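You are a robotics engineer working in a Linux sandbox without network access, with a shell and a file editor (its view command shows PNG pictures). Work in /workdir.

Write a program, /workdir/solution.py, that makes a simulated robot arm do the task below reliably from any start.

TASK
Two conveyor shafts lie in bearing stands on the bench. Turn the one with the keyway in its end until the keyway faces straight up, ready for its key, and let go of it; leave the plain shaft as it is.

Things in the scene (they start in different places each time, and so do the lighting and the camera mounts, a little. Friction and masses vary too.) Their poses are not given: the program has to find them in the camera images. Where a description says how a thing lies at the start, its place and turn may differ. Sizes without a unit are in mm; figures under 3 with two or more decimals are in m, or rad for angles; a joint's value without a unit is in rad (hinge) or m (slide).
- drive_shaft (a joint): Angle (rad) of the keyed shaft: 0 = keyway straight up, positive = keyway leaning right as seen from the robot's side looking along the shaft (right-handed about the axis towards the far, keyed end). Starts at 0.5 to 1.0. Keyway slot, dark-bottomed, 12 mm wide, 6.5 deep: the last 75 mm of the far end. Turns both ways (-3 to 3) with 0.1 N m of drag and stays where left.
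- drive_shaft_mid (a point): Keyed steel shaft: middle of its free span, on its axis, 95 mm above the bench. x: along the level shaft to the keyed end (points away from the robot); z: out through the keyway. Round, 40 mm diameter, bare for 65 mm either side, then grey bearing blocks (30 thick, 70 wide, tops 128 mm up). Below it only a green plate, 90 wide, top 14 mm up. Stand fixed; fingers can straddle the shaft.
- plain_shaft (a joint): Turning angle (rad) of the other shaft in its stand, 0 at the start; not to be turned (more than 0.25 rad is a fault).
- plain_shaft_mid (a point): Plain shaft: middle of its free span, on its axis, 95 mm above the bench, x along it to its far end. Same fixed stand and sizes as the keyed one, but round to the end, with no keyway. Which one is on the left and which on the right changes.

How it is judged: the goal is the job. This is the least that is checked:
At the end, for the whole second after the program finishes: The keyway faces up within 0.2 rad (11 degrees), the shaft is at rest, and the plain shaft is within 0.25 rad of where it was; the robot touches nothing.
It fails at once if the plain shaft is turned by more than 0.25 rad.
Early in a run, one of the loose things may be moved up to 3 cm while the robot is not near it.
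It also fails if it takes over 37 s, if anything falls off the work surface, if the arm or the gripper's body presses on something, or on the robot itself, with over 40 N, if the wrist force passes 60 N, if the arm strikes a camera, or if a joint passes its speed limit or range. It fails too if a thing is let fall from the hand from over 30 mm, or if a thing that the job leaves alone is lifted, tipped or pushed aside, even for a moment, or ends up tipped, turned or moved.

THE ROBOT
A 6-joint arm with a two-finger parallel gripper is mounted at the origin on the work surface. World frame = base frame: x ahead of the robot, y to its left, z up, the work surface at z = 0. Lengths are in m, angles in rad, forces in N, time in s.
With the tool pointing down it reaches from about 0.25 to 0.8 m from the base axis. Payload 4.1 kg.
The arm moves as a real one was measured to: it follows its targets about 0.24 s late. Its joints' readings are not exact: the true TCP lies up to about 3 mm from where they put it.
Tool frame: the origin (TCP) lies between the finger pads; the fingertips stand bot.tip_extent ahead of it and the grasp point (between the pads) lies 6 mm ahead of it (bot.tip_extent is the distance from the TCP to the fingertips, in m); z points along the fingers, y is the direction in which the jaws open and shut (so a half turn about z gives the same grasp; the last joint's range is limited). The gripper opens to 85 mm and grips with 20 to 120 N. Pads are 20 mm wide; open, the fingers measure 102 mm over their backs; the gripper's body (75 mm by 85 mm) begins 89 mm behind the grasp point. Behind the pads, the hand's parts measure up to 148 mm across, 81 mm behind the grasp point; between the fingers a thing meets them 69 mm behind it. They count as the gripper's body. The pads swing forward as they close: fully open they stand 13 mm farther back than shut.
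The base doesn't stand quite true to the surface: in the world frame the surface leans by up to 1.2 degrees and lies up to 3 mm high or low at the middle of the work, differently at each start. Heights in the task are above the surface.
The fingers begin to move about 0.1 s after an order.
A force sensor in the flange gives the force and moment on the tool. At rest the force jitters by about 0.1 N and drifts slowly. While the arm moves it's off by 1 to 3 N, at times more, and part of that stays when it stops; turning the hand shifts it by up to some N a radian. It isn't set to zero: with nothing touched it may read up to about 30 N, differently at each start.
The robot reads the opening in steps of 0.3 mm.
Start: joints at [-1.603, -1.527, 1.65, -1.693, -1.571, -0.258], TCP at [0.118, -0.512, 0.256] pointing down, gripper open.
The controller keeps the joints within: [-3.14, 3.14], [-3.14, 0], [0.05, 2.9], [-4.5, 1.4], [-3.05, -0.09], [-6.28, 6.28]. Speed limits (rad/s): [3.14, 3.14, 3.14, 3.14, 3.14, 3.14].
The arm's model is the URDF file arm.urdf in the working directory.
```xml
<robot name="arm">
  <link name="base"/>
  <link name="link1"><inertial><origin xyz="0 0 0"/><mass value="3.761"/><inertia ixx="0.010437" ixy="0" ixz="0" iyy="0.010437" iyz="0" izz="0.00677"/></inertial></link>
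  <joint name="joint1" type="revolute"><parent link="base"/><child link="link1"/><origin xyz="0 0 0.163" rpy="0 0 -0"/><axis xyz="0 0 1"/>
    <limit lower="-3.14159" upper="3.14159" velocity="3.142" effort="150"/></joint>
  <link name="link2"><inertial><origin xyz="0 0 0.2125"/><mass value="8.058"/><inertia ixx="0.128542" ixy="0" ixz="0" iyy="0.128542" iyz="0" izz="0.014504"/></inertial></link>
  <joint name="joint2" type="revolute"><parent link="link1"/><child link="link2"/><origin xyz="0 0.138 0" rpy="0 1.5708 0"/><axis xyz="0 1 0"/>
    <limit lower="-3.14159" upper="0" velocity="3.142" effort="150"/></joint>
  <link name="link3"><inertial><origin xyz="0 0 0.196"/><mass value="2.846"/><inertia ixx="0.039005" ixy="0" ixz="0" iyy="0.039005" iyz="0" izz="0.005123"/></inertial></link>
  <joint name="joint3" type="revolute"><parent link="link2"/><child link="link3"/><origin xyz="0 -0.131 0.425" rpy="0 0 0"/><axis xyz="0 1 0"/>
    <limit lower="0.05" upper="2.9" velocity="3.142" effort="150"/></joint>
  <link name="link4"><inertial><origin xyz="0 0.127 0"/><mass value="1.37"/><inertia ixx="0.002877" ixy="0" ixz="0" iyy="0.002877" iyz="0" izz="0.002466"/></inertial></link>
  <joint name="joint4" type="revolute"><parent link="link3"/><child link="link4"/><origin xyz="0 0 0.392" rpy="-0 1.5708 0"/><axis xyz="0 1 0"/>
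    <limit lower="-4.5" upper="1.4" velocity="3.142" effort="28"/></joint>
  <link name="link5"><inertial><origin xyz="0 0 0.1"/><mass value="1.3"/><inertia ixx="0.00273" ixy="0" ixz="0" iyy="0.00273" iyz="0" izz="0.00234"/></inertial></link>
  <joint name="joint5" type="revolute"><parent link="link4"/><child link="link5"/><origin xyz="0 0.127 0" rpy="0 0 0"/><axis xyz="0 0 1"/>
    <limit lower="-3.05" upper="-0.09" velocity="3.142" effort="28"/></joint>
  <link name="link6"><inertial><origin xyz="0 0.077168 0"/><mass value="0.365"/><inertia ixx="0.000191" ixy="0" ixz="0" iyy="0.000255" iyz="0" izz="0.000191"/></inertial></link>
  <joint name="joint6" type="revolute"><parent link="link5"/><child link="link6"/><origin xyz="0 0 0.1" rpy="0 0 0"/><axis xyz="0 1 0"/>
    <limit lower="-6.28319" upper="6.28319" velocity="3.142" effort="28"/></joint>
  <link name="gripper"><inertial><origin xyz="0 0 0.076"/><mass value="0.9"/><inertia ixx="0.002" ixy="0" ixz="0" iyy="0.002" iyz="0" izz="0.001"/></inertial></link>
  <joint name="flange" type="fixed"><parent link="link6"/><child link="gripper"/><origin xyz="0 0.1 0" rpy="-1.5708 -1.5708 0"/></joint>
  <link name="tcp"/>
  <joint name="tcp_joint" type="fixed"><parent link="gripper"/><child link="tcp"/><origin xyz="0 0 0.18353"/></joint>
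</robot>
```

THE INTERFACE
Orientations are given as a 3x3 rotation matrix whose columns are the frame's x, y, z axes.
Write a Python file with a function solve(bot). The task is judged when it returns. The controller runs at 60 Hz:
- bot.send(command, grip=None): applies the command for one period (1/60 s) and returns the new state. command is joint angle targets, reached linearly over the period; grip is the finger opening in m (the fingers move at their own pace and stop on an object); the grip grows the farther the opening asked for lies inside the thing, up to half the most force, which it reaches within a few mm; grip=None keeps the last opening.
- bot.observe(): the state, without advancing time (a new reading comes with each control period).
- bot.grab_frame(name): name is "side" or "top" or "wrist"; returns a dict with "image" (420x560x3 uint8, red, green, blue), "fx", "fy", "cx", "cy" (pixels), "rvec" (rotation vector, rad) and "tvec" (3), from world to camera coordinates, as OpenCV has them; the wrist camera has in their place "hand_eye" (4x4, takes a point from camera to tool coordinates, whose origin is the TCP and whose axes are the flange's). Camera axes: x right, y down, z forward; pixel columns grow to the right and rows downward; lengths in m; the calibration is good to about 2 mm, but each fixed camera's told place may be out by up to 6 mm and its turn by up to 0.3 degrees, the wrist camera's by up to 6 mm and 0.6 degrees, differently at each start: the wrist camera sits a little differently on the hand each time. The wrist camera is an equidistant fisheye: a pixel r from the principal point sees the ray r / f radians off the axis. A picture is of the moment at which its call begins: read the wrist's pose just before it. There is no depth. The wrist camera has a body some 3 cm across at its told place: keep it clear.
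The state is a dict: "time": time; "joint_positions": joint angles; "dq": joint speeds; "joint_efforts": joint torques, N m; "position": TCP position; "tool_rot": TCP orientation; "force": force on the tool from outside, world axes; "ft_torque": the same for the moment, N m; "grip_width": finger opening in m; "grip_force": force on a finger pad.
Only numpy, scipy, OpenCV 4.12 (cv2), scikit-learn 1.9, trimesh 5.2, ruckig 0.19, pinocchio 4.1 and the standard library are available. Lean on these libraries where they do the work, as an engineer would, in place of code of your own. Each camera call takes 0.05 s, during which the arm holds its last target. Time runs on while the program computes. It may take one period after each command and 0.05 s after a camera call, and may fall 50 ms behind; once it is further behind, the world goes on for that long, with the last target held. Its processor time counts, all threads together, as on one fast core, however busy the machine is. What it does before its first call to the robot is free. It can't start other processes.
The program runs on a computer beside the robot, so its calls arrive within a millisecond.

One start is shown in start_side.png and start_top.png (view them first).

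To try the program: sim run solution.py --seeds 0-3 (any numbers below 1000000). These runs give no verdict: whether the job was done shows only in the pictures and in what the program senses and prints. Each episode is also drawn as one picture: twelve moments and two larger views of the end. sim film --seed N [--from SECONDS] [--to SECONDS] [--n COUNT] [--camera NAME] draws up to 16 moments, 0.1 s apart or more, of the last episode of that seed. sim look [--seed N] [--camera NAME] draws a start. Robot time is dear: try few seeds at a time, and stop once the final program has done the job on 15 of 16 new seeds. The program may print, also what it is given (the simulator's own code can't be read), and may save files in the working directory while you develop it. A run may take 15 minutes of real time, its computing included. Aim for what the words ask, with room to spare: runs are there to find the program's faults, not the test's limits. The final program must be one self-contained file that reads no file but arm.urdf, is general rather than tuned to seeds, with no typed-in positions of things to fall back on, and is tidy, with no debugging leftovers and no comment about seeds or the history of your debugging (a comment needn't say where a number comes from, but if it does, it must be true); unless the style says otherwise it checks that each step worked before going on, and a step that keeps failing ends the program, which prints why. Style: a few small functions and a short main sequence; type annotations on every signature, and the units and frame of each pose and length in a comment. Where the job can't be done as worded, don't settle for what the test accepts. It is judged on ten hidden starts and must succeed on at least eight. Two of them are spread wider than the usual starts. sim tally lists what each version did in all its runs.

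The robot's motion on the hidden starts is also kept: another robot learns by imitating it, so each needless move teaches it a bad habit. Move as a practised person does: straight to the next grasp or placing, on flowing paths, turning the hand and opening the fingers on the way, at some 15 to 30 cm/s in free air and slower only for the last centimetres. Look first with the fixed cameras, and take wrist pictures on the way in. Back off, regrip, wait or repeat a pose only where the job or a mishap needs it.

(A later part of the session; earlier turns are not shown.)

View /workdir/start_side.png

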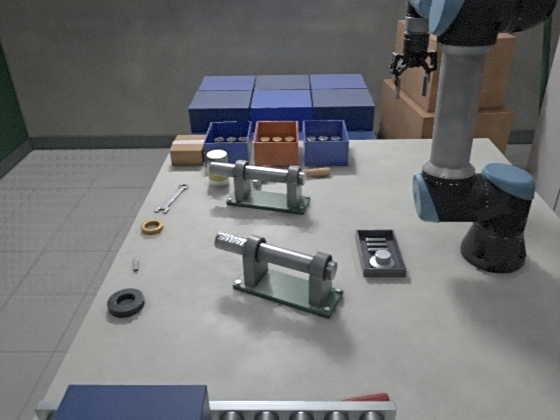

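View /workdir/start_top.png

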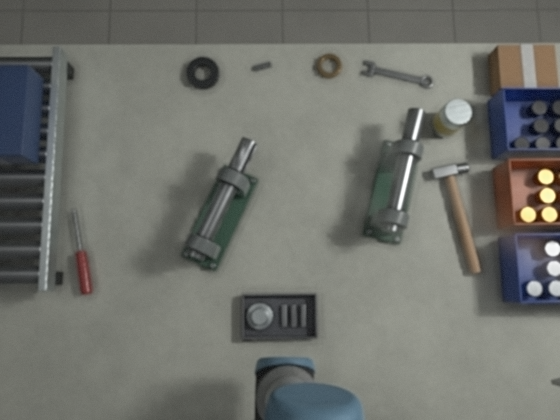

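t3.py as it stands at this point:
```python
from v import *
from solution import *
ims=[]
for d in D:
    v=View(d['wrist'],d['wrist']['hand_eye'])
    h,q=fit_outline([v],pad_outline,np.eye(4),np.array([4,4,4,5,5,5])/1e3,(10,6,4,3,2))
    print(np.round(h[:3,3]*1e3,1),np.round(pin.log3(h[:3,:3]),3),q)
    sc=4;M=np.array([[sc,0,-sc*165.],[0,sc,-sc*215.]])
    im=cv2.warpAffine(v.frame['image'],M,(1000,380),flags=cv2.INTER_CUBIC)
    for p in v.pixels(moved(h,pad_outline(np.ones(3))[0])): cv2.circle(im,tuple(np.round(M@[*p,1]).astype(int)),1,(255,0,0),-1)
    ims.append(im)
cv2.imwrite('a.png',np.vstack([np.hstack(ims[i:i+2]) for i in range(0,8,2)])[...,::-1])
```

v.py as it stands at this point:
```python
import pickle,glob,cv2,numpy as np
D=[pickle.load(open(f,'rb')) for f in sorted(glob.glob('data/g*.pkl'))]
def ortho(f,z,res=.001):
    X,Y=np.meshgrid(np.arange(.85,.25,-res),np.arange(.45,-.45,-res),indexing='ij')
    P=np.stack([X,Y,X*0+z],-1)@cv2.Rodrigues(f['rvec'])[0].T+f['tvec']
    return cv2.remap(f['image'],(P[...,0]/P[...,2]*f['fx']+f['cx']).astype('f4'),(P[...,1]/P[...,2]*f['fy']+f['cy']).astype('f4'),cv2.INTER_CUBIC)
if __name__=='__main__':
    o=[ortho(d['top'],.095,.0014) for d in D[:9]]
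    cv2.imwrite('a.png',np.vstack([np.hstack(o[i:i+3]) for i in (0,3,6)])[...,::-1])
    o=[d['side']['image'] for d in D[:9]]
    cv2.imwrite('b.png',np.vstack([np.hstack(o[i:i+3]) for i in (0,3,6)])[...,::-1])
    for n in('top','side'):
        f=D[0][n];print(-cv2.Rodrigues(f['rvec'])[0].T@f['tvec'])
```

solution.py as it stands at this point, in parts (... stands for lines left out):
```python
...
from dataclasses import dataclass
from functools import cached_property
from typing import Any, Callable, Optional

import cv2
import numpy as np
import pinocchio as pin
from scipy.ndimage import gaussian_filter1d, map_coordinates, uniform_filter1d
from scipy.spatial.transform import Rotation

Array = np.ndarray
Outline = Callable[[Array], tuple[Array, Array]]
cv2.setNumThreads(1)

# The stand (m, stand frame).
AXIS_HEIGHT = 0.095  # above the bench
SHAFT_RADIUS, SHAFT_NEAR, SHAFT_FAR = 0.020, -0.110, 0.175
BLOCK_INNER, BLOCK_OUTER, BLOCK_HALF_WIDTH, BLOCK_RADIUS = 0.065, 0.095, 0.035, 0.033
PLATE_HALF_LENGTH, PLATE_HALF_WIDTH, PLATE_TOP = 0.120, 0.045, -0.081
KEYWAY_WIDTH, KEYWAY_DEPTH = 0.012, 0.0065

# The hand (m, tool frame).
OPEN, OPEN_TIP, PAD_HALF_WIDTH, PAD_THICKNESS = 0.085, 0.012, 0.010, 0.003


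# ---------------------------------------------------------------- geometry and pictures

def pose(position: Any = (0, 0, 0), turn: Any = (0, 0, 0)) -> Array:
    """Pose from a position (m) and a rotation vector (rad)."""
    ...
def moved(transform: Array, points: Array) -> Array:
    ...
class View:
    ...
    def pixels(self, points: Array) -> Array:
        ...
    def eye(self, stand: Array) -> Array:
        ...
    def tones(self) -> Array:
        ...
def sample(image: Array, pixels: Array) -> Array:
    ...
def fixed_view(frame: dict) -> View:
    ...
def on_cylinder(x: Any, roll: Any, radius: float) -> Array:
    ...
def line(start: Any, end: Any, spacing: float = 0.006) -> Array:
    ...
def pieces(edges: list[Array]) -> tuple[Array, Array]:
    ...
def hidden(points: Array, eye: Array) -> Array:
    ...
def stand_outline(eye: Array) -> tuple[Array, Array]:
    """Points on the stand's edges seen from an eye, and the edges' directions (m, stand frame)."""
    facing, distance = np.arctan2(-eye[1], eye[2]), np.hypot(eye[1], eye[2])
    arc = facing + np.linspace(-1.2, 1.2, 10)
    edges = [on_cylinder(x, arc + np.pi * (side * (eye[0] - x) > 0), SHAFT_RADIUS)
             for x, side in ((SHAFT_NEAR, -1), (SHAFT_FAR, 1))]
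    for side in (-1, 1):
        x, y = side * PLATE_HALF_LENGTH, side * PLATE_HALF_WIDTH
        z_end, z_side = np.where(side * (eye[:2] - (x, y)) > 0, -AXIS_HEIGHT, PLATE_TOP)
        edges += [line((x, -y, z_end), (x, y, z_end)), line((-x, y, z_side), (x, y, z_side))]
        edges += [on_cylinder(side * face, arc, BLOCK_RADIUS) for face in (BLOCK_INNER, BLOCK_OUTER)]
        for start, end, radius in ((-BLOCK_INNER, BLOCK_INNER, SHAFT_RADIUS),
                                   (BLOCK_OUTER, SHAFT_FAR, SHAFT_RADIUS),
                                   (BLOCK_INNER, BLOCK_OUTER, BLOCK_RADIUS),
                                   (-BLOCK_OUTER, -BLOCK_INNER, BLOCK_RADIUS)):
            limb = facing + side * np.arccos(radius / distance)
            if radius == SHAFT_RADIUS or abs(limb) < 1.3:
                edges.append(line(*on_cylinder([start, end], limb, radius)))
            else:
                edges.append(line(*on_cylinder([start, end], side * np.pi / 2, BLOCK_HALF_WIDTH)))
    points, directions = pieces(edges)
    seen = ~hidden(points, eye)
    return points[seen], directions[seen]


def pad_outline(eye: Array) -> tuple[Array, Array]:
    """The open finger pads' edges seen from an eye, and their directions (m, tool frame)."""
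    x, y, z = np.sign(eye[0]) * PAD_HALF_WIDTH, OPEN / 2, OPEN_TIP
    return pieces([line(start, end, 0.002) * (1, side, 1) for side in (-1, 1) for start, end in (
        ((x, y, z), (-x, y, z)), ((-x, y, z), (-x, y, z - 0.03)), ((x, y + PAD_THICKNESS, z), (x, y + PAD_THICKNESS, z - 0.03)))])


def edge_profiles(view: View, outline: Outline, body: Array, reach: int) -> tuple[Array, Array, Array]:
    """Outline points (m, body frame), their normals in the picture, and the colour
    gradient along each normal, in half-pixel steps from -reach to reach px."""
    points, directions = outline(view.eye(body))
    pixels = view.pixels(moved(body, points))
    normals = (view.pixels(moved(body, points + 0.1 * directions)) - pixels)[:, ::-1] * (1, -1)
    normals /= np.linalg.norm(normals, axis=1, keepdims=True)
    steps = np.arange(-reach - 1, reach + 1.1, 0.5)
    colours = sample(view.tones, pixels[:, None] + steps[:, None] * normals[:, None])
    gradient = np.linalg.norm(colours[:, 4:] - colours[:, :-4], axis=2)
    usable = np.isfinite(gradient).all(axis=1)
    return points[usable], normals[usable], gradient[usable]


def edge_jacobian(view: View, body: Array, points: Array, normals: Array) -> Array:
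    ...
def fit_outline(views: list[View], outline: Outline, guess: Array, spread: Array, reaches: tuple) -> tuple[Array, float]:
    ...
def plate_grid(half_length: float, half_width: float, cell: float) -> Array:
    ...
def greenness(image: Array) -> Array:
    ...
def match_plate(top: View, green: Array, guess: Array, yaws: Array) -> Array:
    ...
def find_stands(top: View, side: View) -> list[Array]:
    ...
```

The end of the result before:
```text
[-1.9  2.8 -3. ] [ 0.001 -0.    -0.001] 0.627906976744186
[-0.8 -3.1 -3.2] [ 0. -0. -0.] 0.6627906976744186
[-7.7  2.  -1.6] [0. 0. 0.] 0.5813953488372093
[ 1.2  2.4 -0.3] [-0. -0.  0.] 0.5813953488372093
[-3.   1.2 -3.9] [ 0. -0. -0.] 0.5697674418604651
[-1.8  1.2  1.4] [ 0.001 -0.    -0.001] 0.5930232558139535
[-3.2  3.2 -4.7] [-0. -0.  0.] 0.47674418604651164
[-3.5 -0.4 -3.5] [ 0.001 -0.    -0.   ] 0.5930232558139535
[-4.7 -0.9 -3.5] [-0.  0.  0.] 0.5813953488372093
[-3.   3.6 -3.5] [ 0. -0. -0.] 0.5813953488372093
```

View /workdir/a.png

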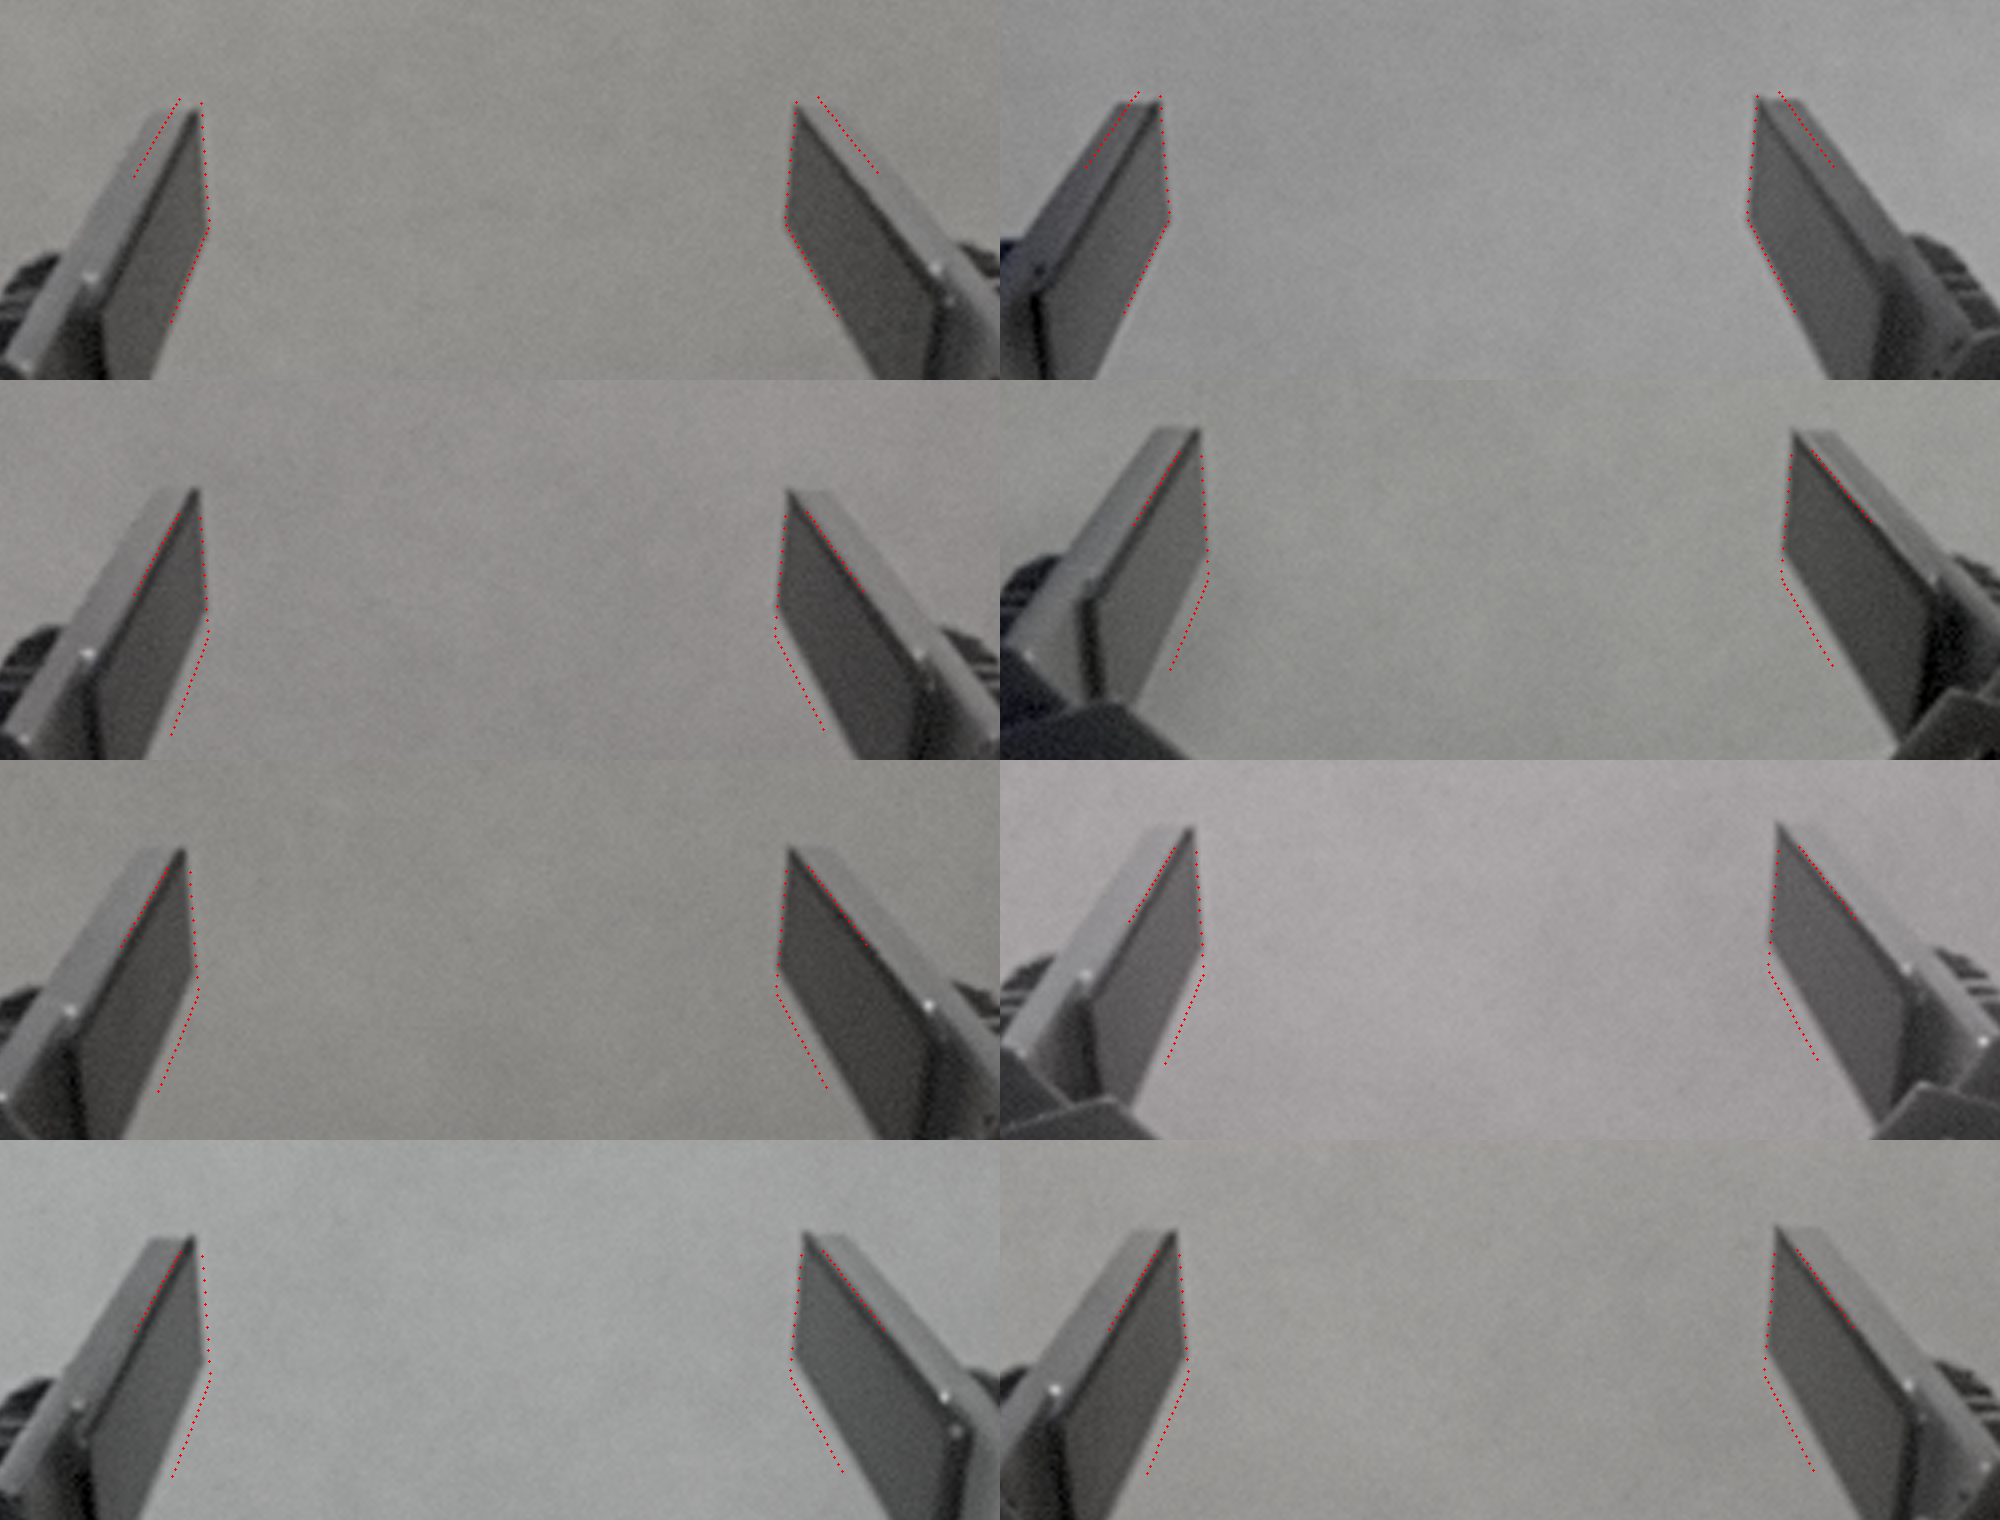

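```bash
cd /workdir; python - <<'E'
s=open('solution.py').read()
a=s.index('    x, y, z = np.sign(eye[0])');b=s.index('def edge_profiles')
s=s[:a]+'''    x, y, z = -np.sign(eye[0]) * PAD_HALF_WIDTH, OPEN / 2, OPEN_TIP
    return pieces([line((x, y, z), end, 0.0015) * (1, side, 1)
                   for side in (-1, 1) for end in ((-x, y, z), (x, y, z - 0.02))])


'''+s[b:]
s=s.replace("pads' edges","pads' inner edges").replace(', PAD_THICKNESS = 0.085, 0.012, 0.010, 0.003',' = 0.0855, 0.012, 0.010')
s=s.replace('from scipy.ndimage','import ruckig\nfrom scipy.interpolate import BPoly\nfrom scipy.ndimage')
s+='''

# ---------------------------------------------------------------- moving

PERIOD = 1 / 60
GRASP_DEPTH = 0.004


class Failure(Exception):
    """A step did not work."""


class Arm:
    """Sends TCP poses to the robot; keeps the last target and the last state."""

    def __init__(self, bot: Any) -> None:
        self.model = pin.buildModelFromUrdf("arm.urdf")
        self.data, self.tcp_id = self.model.createData(), self.model.getFrameId("tcp")
        self.bot, self.state = bot, bot.observe()
        self.joints, self.target = np.array(self.state["joint_positions"]), self.tcp()

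    def tcp(self) -> Array:
        """The measured TCP pose."""
        return pin.SE3(np.array(self.state["tool_rot"]), np.array(self.state["position"])).homogeneous

    def send(self, target: Array, grip: Optional[float] = None) -> None:
        """Head for a TCP pose near the last one for one period; grip is the opening (m)."""
        joints = self.joints.copy()
        for _ in range(3):
            jacobian = pin.computeFrameJacobian(self.model, self.data, joints, self.tcp_id)
            pin.framesForwardKinematics(self.model, self.data, joints)
            error = pin.log6(self.data.oMf[self.tcp_id].actInv(pin.SE3(target))).vector
            joints += np.linalg.solve(jacobian, error)
        if np.any(abs(joints - self.joints) > 0.9 * PERIOD * self.model.velocityLimit) or np.any(
                (joints < self.model.lowerPositionLimit) | (joints > self.model.upperPositionLimit)):
            raise Failure("the path is beyond the arm's range or speed")
        self.joints, self.target, self.state = joints, target, self.bot.send(joints, grip)


def grasp_pose(stand: Array, roll: float, height: float = 0.0) -> Array:
    """TCP pose astride mid-span, camera towards the far end, leaning by roll (rad) and
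    drawn back along the fingers by height (m)."""
    return stand @ pose(turn=(roll, 0, 0)) @ pose((0, 0, GRASP_DEPTH + height), (np.pi, 0, 0))


def ramp(distance: float, speed: float, acceleration: float) -> Array:
    """Progress at each period of a jerk-limited move from rest to rest (m or rad)."""
    request, path = ruckig.InputParameter(1), ruckig.Trajectory(1)
    request.target_position, request.max_velocity = [distance], [speed]
    request.max_acceleration, request.max_jerk = [acceleration], [5 * acceleration]
    ruckig.Ruckig(1).calculate(request, path)
    times = np.arange(PERIOD, path.duration + 1.5 * PERIOD, PERIOD)
    return np.array([path.at_time(min(t, path.duration))[0][0] for t in times])


def blend(start: Array, end: Array, share: float) -> Array:
    """The pose a share of the way from start to end."""
    between = pose(turn=share * pin.log3(end[:3, :3] @ start[:3, :3].T)) @ start
    between[:3, 3] = start[:3, 3] + share * (end - start)[:3, 3]
    return between


def swoop(start: Array, goal: Array) -> list[Array]:
    """TCP poses, one a period, on a curve that passes over the stands and ends along the fingers."""
    a, b, back = start[:3, 3], goal[:3, 3], -goal[:3, 2]
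    via = (a + b) / 2
    via[:2] *= max(1, 0.45 / np.linalg.norm(via[:2]))  # round the arm's base
    via[2] = b[2] + 0.17
    curve = BPoly(np.array([a, via, b + 0.20 * back, b + 0.15 * back, b])[:, None], [0, 1])
    u = np.linspace(0, 1, 400)
    arc = np.r_[0, np.linalg.norm(np.diff(curve(u), axis=0), axis=1).cumsum()]
    path = []
    for travelled in ramp(arc[-1], 0.28, 0.5):
        path.append(blend(start, goal, np.sin(np.pi / 2 * min(1, travelled / (arc[-1] - 0.07))) ** 2))
        path[-1][:3, 3] = curve(np.interp(travelled, arc, u))
    return path
'''
open('solution.py','w').write(s)
E
python t3.py
cat solution.py > dev.py; cat >> dev.py <<'E'
def solve(bot):
    import pickle,time
    arm=Arm(bot)
    d={n:bot.grab_frame(n) for n in ("top","side","wrist")}
    st=sorted(find_stands(fixed_view(d['top']),fixed_view(d['side'])),key=lambda s:s[1,3])
    import os
    s=st[int(open('which').read())];d['stand']=s;d['w']=[]
    def shot(): 
        arm.state=bot.observe();d['w'].append((arm.tcp(),bot.grab_frame('wrist')))
    g=grasp_pose(s,.38);marks=[.25,.18,.13,.07]
    for T in swoop(arm.target,g)+[g]*25:
        arm.send(T)
        if marks and np.linalg.norm((arm.tcp()-g)[:3,3])<marks[0]: marks.pop(0);shot();print(arm.state['time'],np.linalg.norm((T-g)[:3,3]))
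    shot()
    for r in ramp(-.7,.6,1.5): arm.send(grasp_pose(s,.38+r))
    shot()
    pickle.dump(d,open(f"data/w{time.time():.3f}.pkl","wb"))
E
echo 0 > which; sim run dev.py --seeds 3;sim run dev.py --seeds 7; sim run dev.py --seeds 2; echo 1 >which;  sim run dev.py --seeds 6
cat > t4.py <<'E'
import pickle,glob,cv2,numpy as np
W=[pickle.load(open(f,'rb')) for f in sorted(glob.glob('data/w*.pkl'))]
if __name__=='__main__': cv2.imwrite('a.png',cv2.resize(np.hstack([np.vstack([f['image'] for _,f in d['w']]) for d in W])[...,::-1],None,fx=.8,fy=.8,interpolation=cv2.INTER_AREA))
E
python t4.py
```

View /workdir/a.png

```text
[-2.3  2.7 -2.7] [ 0.001 -0.    -0.001] 0.9821428571428571
[-1.3 -3.1 -2.3] [ 0. -0. -0.] 0.9821428571428571
[-3.5  2.  -0.6] [-0.001 -0.     0.001] 1.0
[5.2 2.4 0.6] [-0.001  0.     0.001] 0.9821428571428571
[ 1.   1.1 -3.7] [ 0.001 -0.    -0.001] 0.9821428571428571
[2.1 1.2 2.8] [ 0.001  0.    -0.001] 0.9642857142857143
[ 0.5  2.9 -5.3] [ 0.    -0.    -0.001] 1.0
[ 0.5 -0.4 -2.8] [ 0.001 -0.    -0.001] 0.9821428571428571
[-0.8 -0.9 -2.6] [-0.001  0.     0.001] 0.9821428571428571
[ 0.8  3.6 -2.6] [ 0.  0. -0.] 1.0
seed 3: ran (7.12 s, 0.11 s of it while the program computed)
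  peaks (forces smoothed over 0.04 s; joint_speed as a share of its limit): {'wrist_N': 0.96, 'joint_speed': 0.22}
  printed:
    2.125 0.2009056774257713
    2.5083 0.12916329420330316
    2.7583 0.07558385543301775
    3.0583 0.02304151806000994
seed 3 drawn, picture: /workdir/pics/film_11_3.png
1 run
seed 7: ran (7.06 s, 0.11 s of it while the program computed)
  peaks (forces smoothed over 0.04 s; joint_speed as a share of its limit): {'wrist_N': 0.84, 'joint_speed': 0.19}
  printed:
    2.125 0.19721881044627051
    2.475 0.12372131199186509
    2.7083 0.07381874330218119
    2.9917 0.024536964524639406
seed 7 drawn, picture: /workdir/pics/film_12_7.png
1 run
seed 2: ran (7.44 s, 0.09 s of it while the program computed)
  peaks (forces smoothed over 0.04 s; joint_speed as a share of its limit): {'wrist_N': 0.84, 'joint_speed': 0.19}
  printed:
    2.4917 0.19647612068519849
    2.8417 0.12445762618285183
    3.075 0.07493558409399885
    3.375 0.022678323183290536
seed 2 drawn, picture: /workdir/pics/film_13_2.png
1 run
seed 6: ran (8.0 s, 0.08 s of it while the program computed)
  peaks (forces smoothed over 0.04 s; joint_speed as a share of its limit): {'wrist_N': 0.83, 'joint_speed': 0.19}
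  printed:
    3.05 0.19595694095033916
    3.4 0.12355661195997251
    3.6333 0.07436899325362678
    3.9167 0.024890753556905506
seed 6 drawn, picture: /workdir/pics/film_14_6.png
1 run
```

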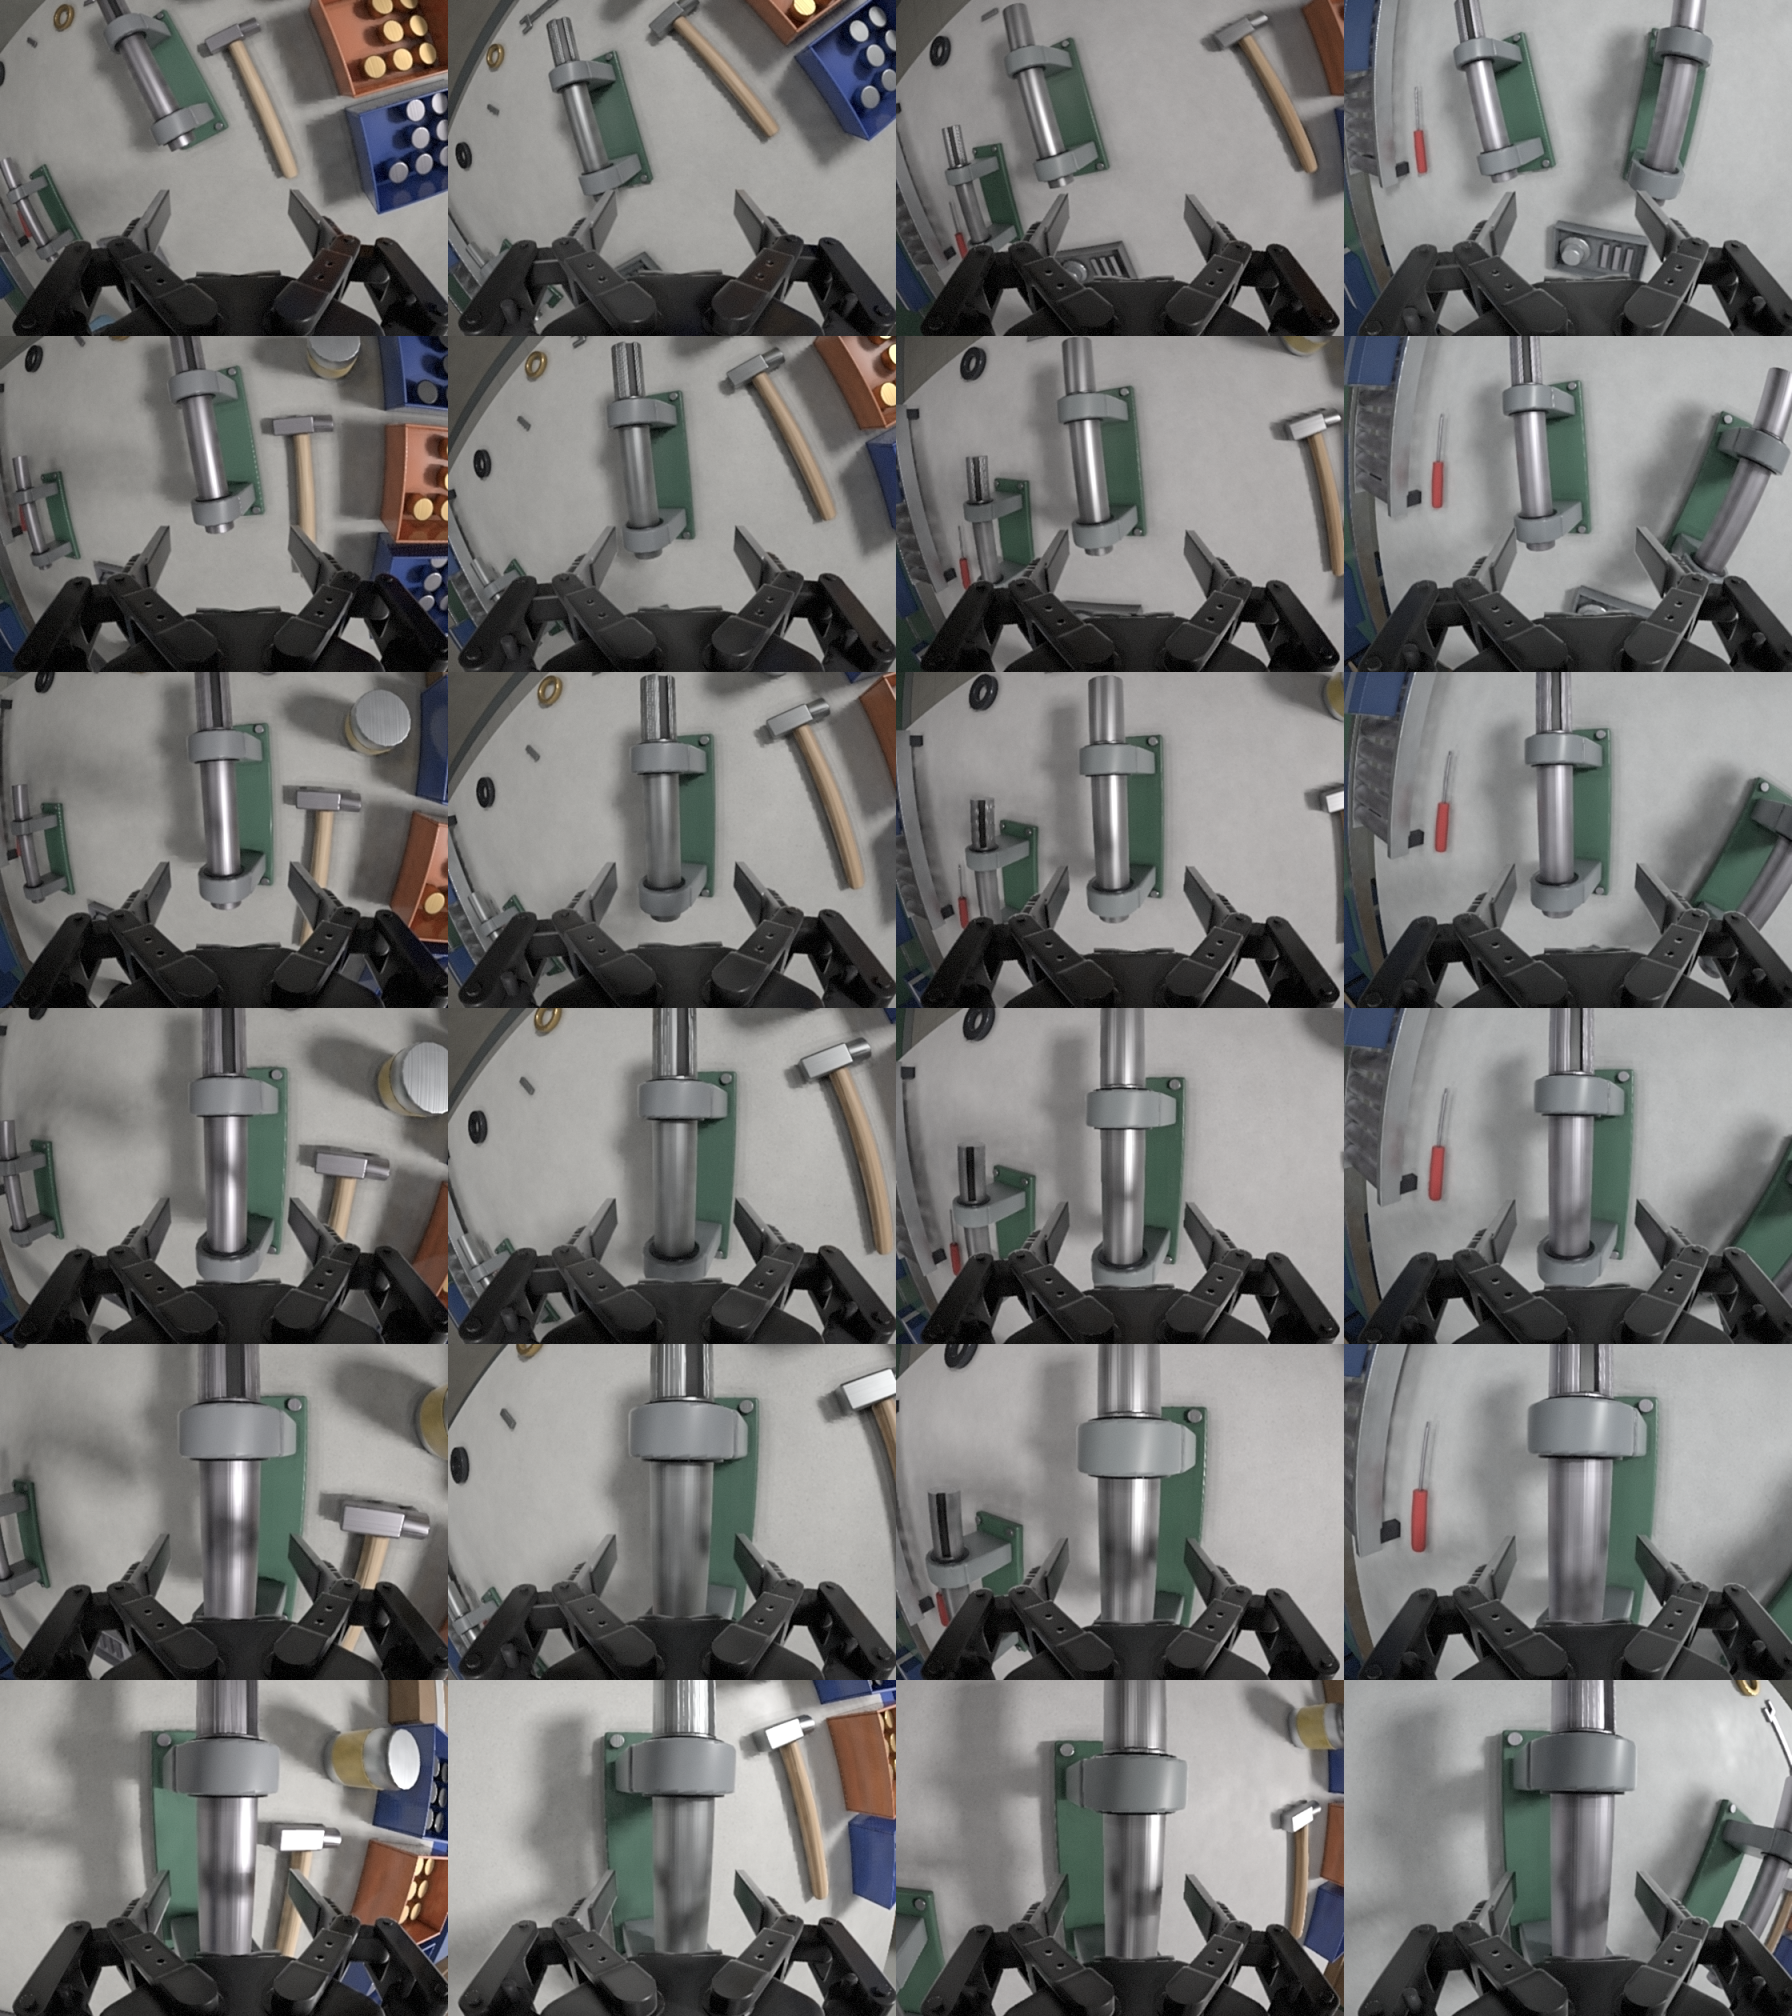

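```bash
cd /workdir; cat > t5.py <<'E'
from t4 import *
from solution import *
import time
rows=[];ov=[]
for d in W:
    he=d['wrist']['hand_eye']
    h,q=fit_outline([View(d['wrist'],he)],pad_outline,np.eye(4),np.array([4,4,4,5,5,5])/1e3,(10,6,4,3,2))
    he=np.linalg.inv(h)@he; s=d['stand'];print('pads',np.round(h[:3,3]*1e3,1));E=[]
    for k,(T,f) in enumerate(d['w']):
        v=View(f,T@he);t=time.process_time()
        s,q=fit_outline([v],stand_outline,s,np.array([5,5,5,10,10,15])/1e3,(10,6,4,3,2))
        e=np.linalg.inv(d['stand'])@s
        print(np.round(e[:3,3]*1e3,1),np.round(pin.log3(e[:3,:3]),3),round(q,2),round(time.process_time()-t,3))
        eye=v.eye(s);x,y=np.mgrid[.16:.09:-.00025,.03:-.03:-.0002]
        E.append(np.nan_to_num(sample(f['image'].astype('f4'),v.pixels(moved(s@pose(turn=(np.arctan2(-eye[1],eye[2]),0,0)),np.dstack([x,y,0*x]))))).astype('u1'))
        if k in(1,3,4):
            im=cv2.warpAffine(f['image'],np.array([[2,0,-340.],[0,2,0]]),(400,720))
            for p in v.pixels(moved(s,stand_outline(eye)[0])): cv2.circle(im,tuple(np.round(2*p-(340,0)).astype(int)),1,(255,0,0),-1)
            ov.append(im)
    rows.append(np.hstack(E))
cv2.imwrite('a.png',np.vstack(rows)[...,::-1]);cv2.imwrite('b.png',np.vstack([np.hstack(ov[:3]),np.hstack(ov[3:6])])[...,::-1])
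E
OMP_NUM_THREADS=1 python t5.py
```

View /workdir/a.png

View /workdir/b.png

```text
pads [ 1.   1.1 -3.7]
[-2.2  4.1 -8.5] [ 0.009 -0.006  0.004] 0.89 0.013
[-3.2  4.5 -9.6] [ 0.009 -0.009  0.006] 0.91 0.012
[-3.6  4.  -8.9] [ 0.011 -0.011  0.005] 0.9 0.013
[-3.   3.6 -8.4] [ 0.01  -0.013  0.005] 0.87 0.012
[-2.6  2.9 -8. ] [ 0.006 -0.011  0.005] 0.74 0.013
[-2.6  0.5 -8.1] [ 0.004 -0.012  0.   ] 0.74 0.012
pads [ 0.5 -0.4 -2.8]
[-3.8  0.8 -6.8] [ 0.009  0.006 -0.006] 0.9 0.013
[-4.2 -0.9 -6.3] [ 0.016  0.007 -0.001] 0.88 0.012
[-4.1 -1.9 -5.2] [0.021 0.008 0.001] 0.86 0.013
[-3.2 -1.4 -7.2] [0.021 0.008 0.001] 0.81 0.012
[-2.7 -2.3 -4. ] [ 0.016  0.008 -0.003] 0.71 0.012
[-2.5 -5.2 -3.4] [ 0.011  0.007 -0.006] 0.8 0.012
pads [-3.5  2.  -0.6]
[-6.6  0.9 -3.3] [ 0.007 -0.001  0.002] 0.94 0.013
[-7.4 -0.1 -2.9] [0.011 0.001 0.002] 0.92 0.012
[-7.8 -0.5 -1.8] [0.016 0.003 0.001] 0.96 0.012
[-7.8  0.3 -3.3] [0.021 0.005 0.004] 0.73 0.012
[-7.7 -0.8  0.2] [0.026 0.009 0.006] 0.75 0.012
[-7.4 -4.  -0.3] [ 0.01   0.003 -0.002] 0.81 0.012
pads [ 0.5  2.9 -5.3]
[-1.5  2.5 -3.4] [ 0.008  0.01  -0.014] 0.94 0.013
[-2.   1.4 -3.2] [ 0.01   0.012 -0.013] 0.91 0.012
[-2.1  0.9 -2.7] [ 0.013  0.014 -0.012] 0.88 0.012
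[-1.6  0.4 -2.6] [ 0.016  0.016 -0.01 ] 0.86 0.012
[-1.3 -0.7 -0. ] [ 0.016  0.02  -0.009] 0.7 0.012
[-0.8 -2.8 -1.5] [ 0.006  0.018 -0.011] 0.81 0.012
```

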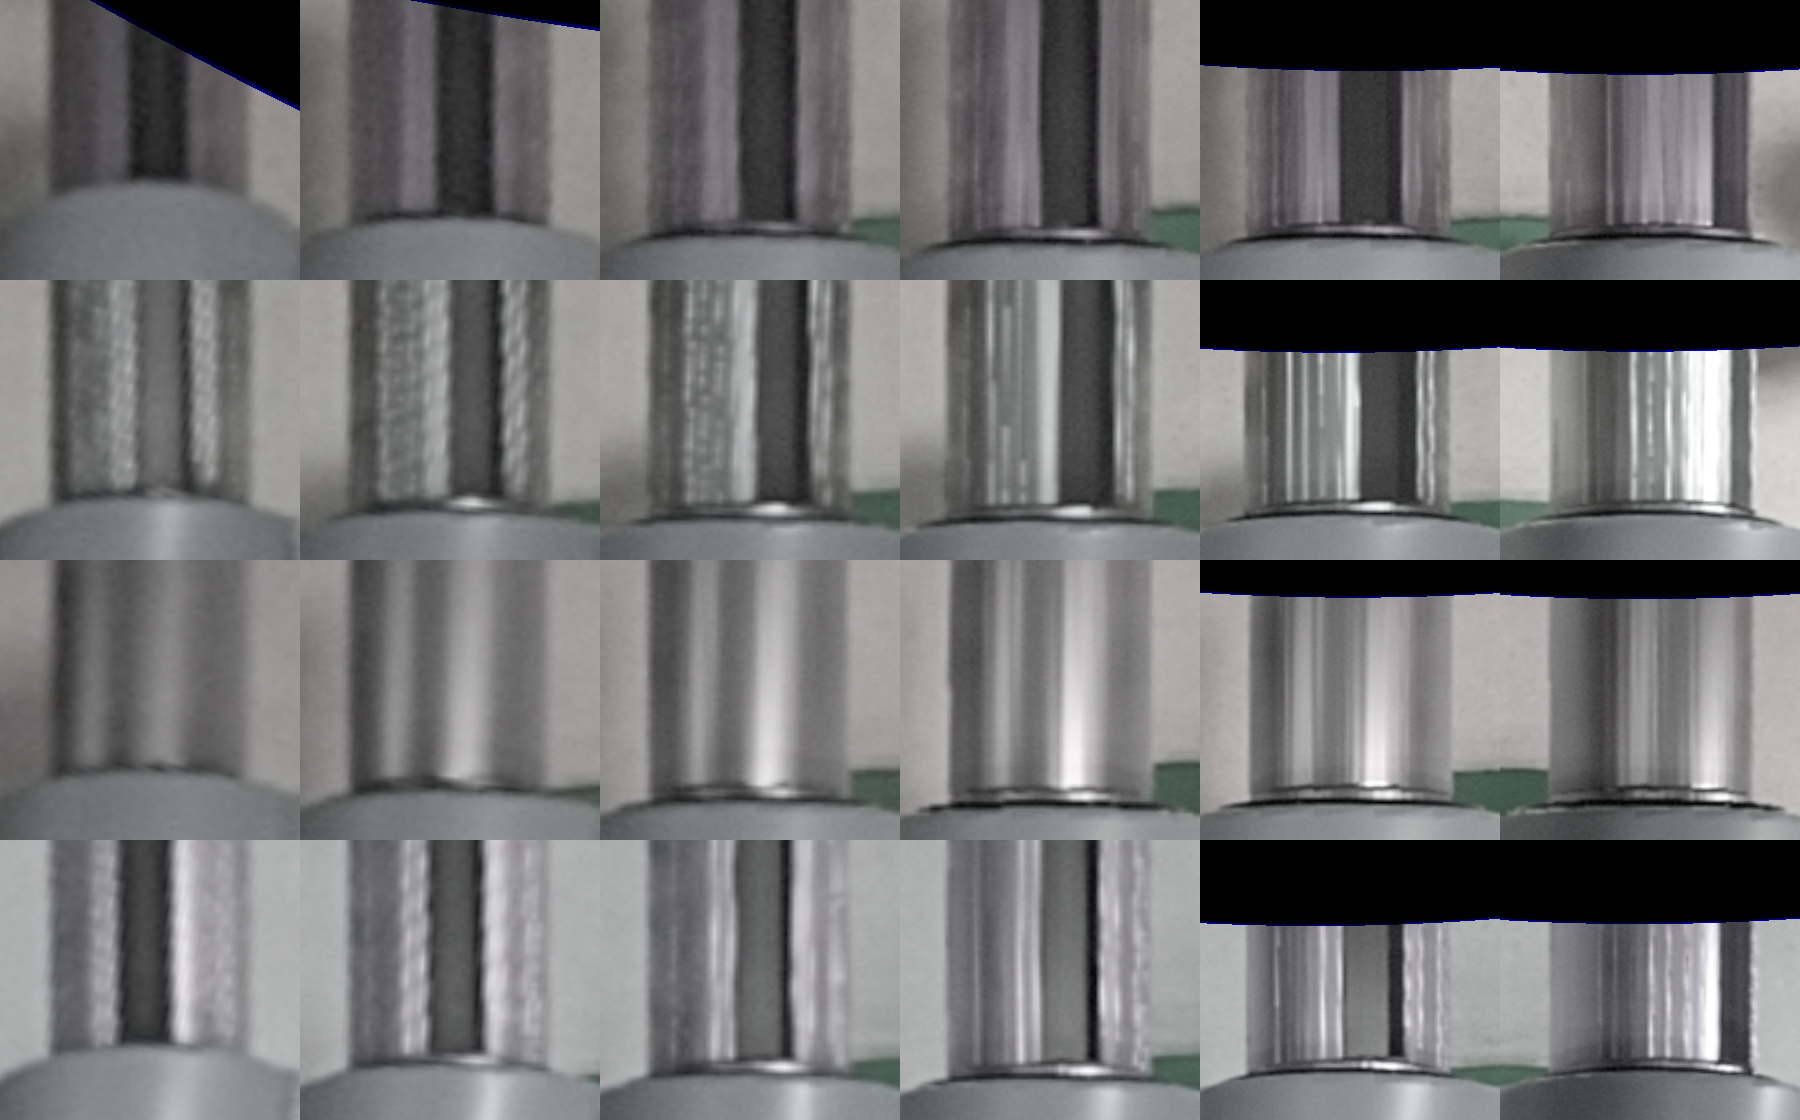

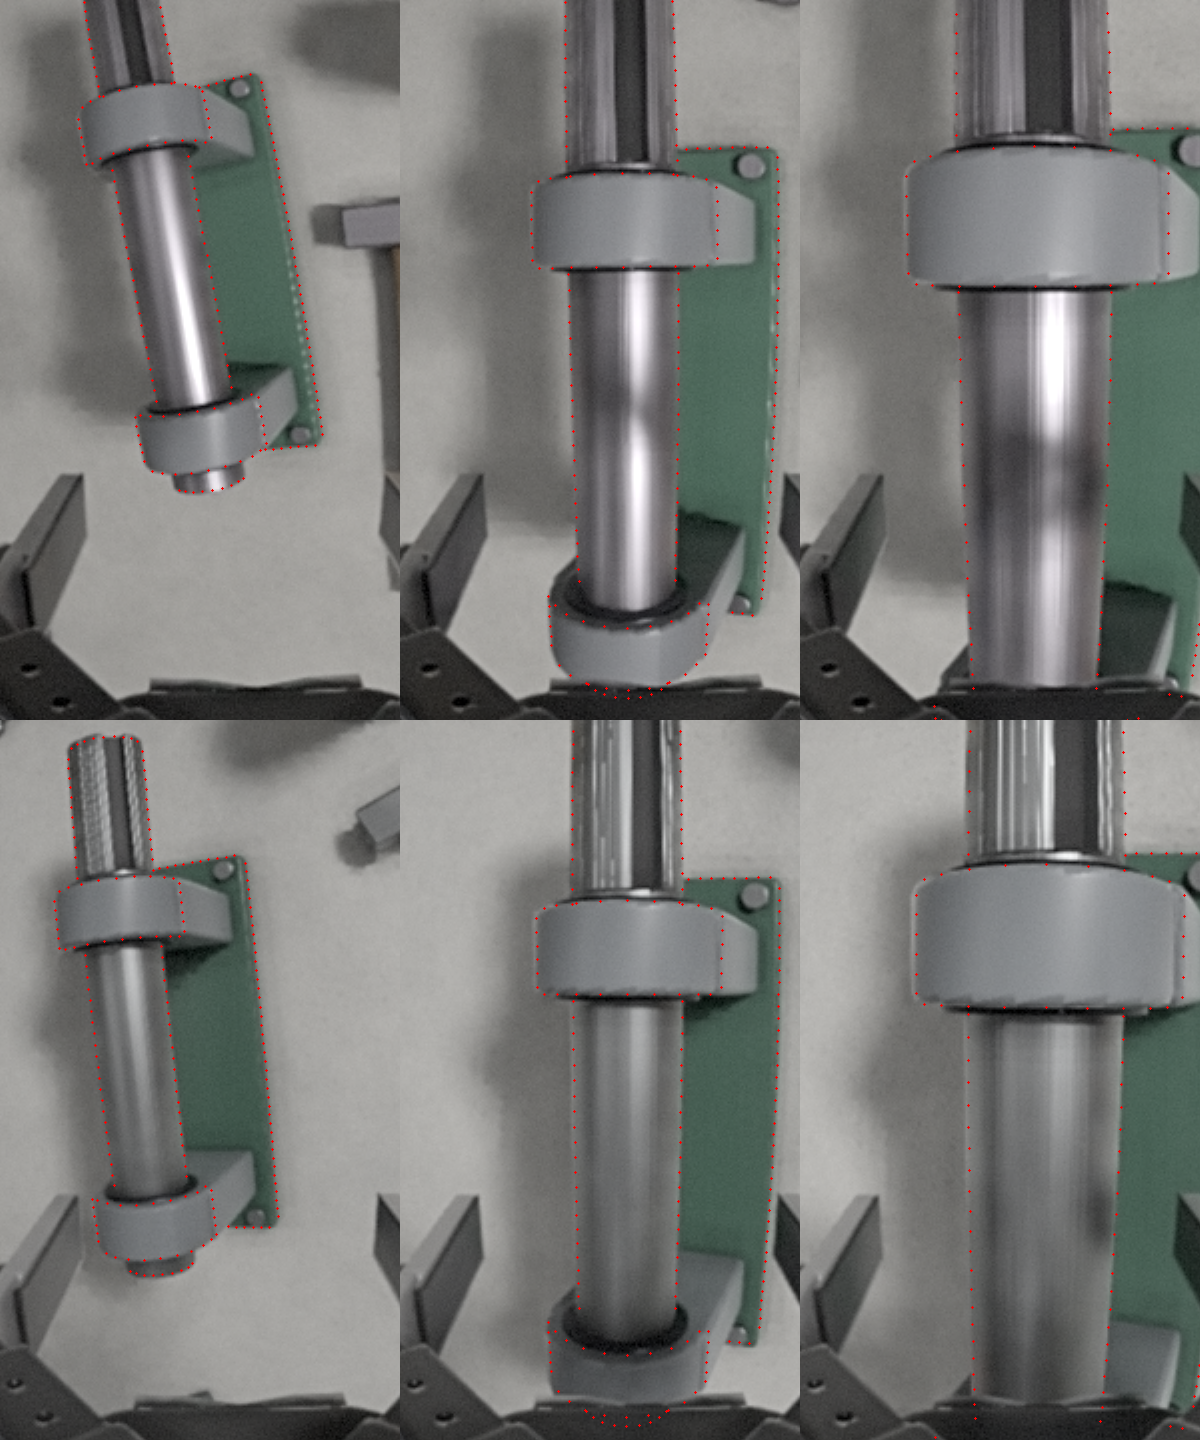

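```bash
cd /workdir; python - <<'E'
s=open('solution.py').read()
a=s.index('            if radius == SHAFT_RADIUS or');b=s.index('    points, directions = pieces(edges)')
s=s[:a]+'            edges.append(line(*on_cylinder([start, end], limb, radius)))\n'+s[b:]
s=s.replace('''# ---------------------------------------------------------------- moving
''','''def shaft_shading(view: View, stand: Array, start: float, end: float, rolls: Array) -> Array:
    """Log brightness at rolls round the shaft, averaged over the part in the picture from
    start to end (m, along the axis); flat if too little is in the picture."""
    points = on_cylinder(np.arange(start, end, 0.001)[:, None], rolls, SHAFT_RADIUS)
    rings = sample(view.tones, view.pixels(moved(stand, points)))[..., 0]
    rings = rings[np.isfinite(rings).all(axis=1)]
    return rings.mean(axis=0) if len(rings) >= 5 else np.zeros(len(rolls))


def find_keyway(view: View, stand: Array) -> tuple[float, float]:
    """Roll (rad) and contrast of the best pair of slot edges, dark between, on a shaft's end."""
    eye, half = view.eye(stand), np.arcsin(KEYWAY_WIDTH / 2 / SHAFT_RADIUS)
    facing, distance = np.arctan2(-eye[1], eye[2]), np.hypot(eye[1], eye[2])
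    rolls = facing + np.arange(-1.4, 1.4, 0.01)
    behind_block = max(0, BLOCK_OUTER - eye[0]) * BLOCK_RADIUS / distance
    shading = shaft_shading(view, stand, KEYWAY_START + 0.004 + behind_block, SHAFT_FAR - 0.008, rolls)
    slots = rolls[abs(rolls - facing) < 0.9]
    left, right = (np.interp(slots + side * (half + 0.07), rolls, shading)
                   - np.interp(slots + side * (half - 0.07), rolls, shading) for side in (-1, 1))
    contrast = np.sqrt(left.clip(0) * right.clip(0))
    return float(slots[contrast.argmax()]), float(contrast.max())


# ---------------------------------------------------------------- moving
''')
s=s.replace('KEYWAY_WIDTH, KEYWAY_DEPTH = 0.012, 0.0065','KEYWAY_WIDTH, KEYWAY_START = 0.012, 0.100')
open('solution.py','w').write(s)
E
cat > t6.py <<'E'
from t4 import *
from v import D
from solution import *
for d in D:
    top=fixed_view(d['top']);st=sorted(find_stands(top,fixed_view(d['side'])),key=lambda s:-s[1,3])
    print([np.round(find_keyway(top,fit_outline([top],stand_outline,s,np.array([5,5,1,3,3,30])/1e3,(3,2))[0]),2) for s in st])
for d in W:
    he=d['wrist']['hand_eye']
    h,q=fit_outline([View(d['wrist'],he)],pad_outline,np.eye(4),np.array([4,4,4,5,5,5])/1e3,(10,6,4,3,2))
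    he=np.linalg.inv(h)@he
    for s in sorted(find_stands(fixed_view(d['top']),fixed_view(d['side'])),key=lambda s:-s[1,3]):
      o=[]
      for k,(T,f) in enumerate(d['w']):
        v=View(f,T@he)
        try: s2,q=fit_outline([v],stand_outline,s,np.array([5,5,5,10,10,15])/1e3,(14,10,6,4,3,2));o.append("%.2f/%.2f q%.1f"%(*find_keyway(v,s2),q))
        except Exception as e:o.append(repr(e)[:20])
      print(o)
E
python t6.py
```

```text
[array([-0.32,  0.1 ]), array([-0.65,  0.14])]
[array([-0.44,  0.07]), array([0.51, 0.14])]
[array([-0.31,  0.15]), array([-0.78,  0.13])]
[array([-0.42,  0.13]), array([0.43, 0.06])]
[array([-0.58,  0.12]), array([0.47, 0.14])]
[array([0.78, 0.16]), array([-0.6 ,  0.14])]
[array([0.62, 0.13]), array([0.83, 0.09])]
[array([-0.44,  0.14]), array([-0.65,  0.14])]
[array([0.71, 0.18]), array([-0.88,  0.1 ])]
[array([-0.55,  0.1 ]), array([0.68, 0.1 ])]
['0.22/0.07 q0.8', '0.33/0.08 q0.9', '0.35/0.07 q0.9', '0.30/0.00 q0.9', '0.39/0.00 q0.8', '0.31/0.00 q0.0']
['0.52/0.47 q0.9', '0.54/0.56 q0.9', '0.54/0.65 q0.9', '0.54/0.74 q0.9', '0.53/0.73 q0.7', '0.58/0.46 q0.7']
['0.26/0.06 q0.6', '0.27/0.07 q0.5', '0.30/0.06 q0.6', '0.36/0.06 q0.6', '0.44/0.04 q0.7', '0.40/0.00 q0.0']
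['0.73/0.38 q0.9', '0.72/0.51 q0.9', '0.72/0.63 q0.8', '0.71/0.75 q0.8', '0.69/0.87 q0.7', '-0.85/0.22 q0.8']
['0.85/0.41 q0.9', '0.84/0.51 q0.8', '0.85/0.60 q0.8', '0.85/0.70 q0.7', '0.83/0.74 q0.7', '-0.10/0.00 q0.7']
['-0.31/0.10 q1.0', '-0.43/0.14 q1.0', '-0.50/0.19 q1.0', '-0.54/0.17 q0.7', '-0.57/0.20 q0.7', '-0.78/0.17 q0.8']
['0.57/0.59 q1.0', '0.55/0.66 q0.9', '0.54/0.61 q0.9', '0.55/0.69 q0.8', '0.52/0.64 q0.7', '-0.71/0.21 q0.8']
['-0.33/0.15 q0.8', '-0.80/0.17 q0.8', '-1.45/0.00 q0.8', '-1.65/0.00 q0.7', '-1.89/0.00 q0.5', '-2.04/0.00 q0.7']
```

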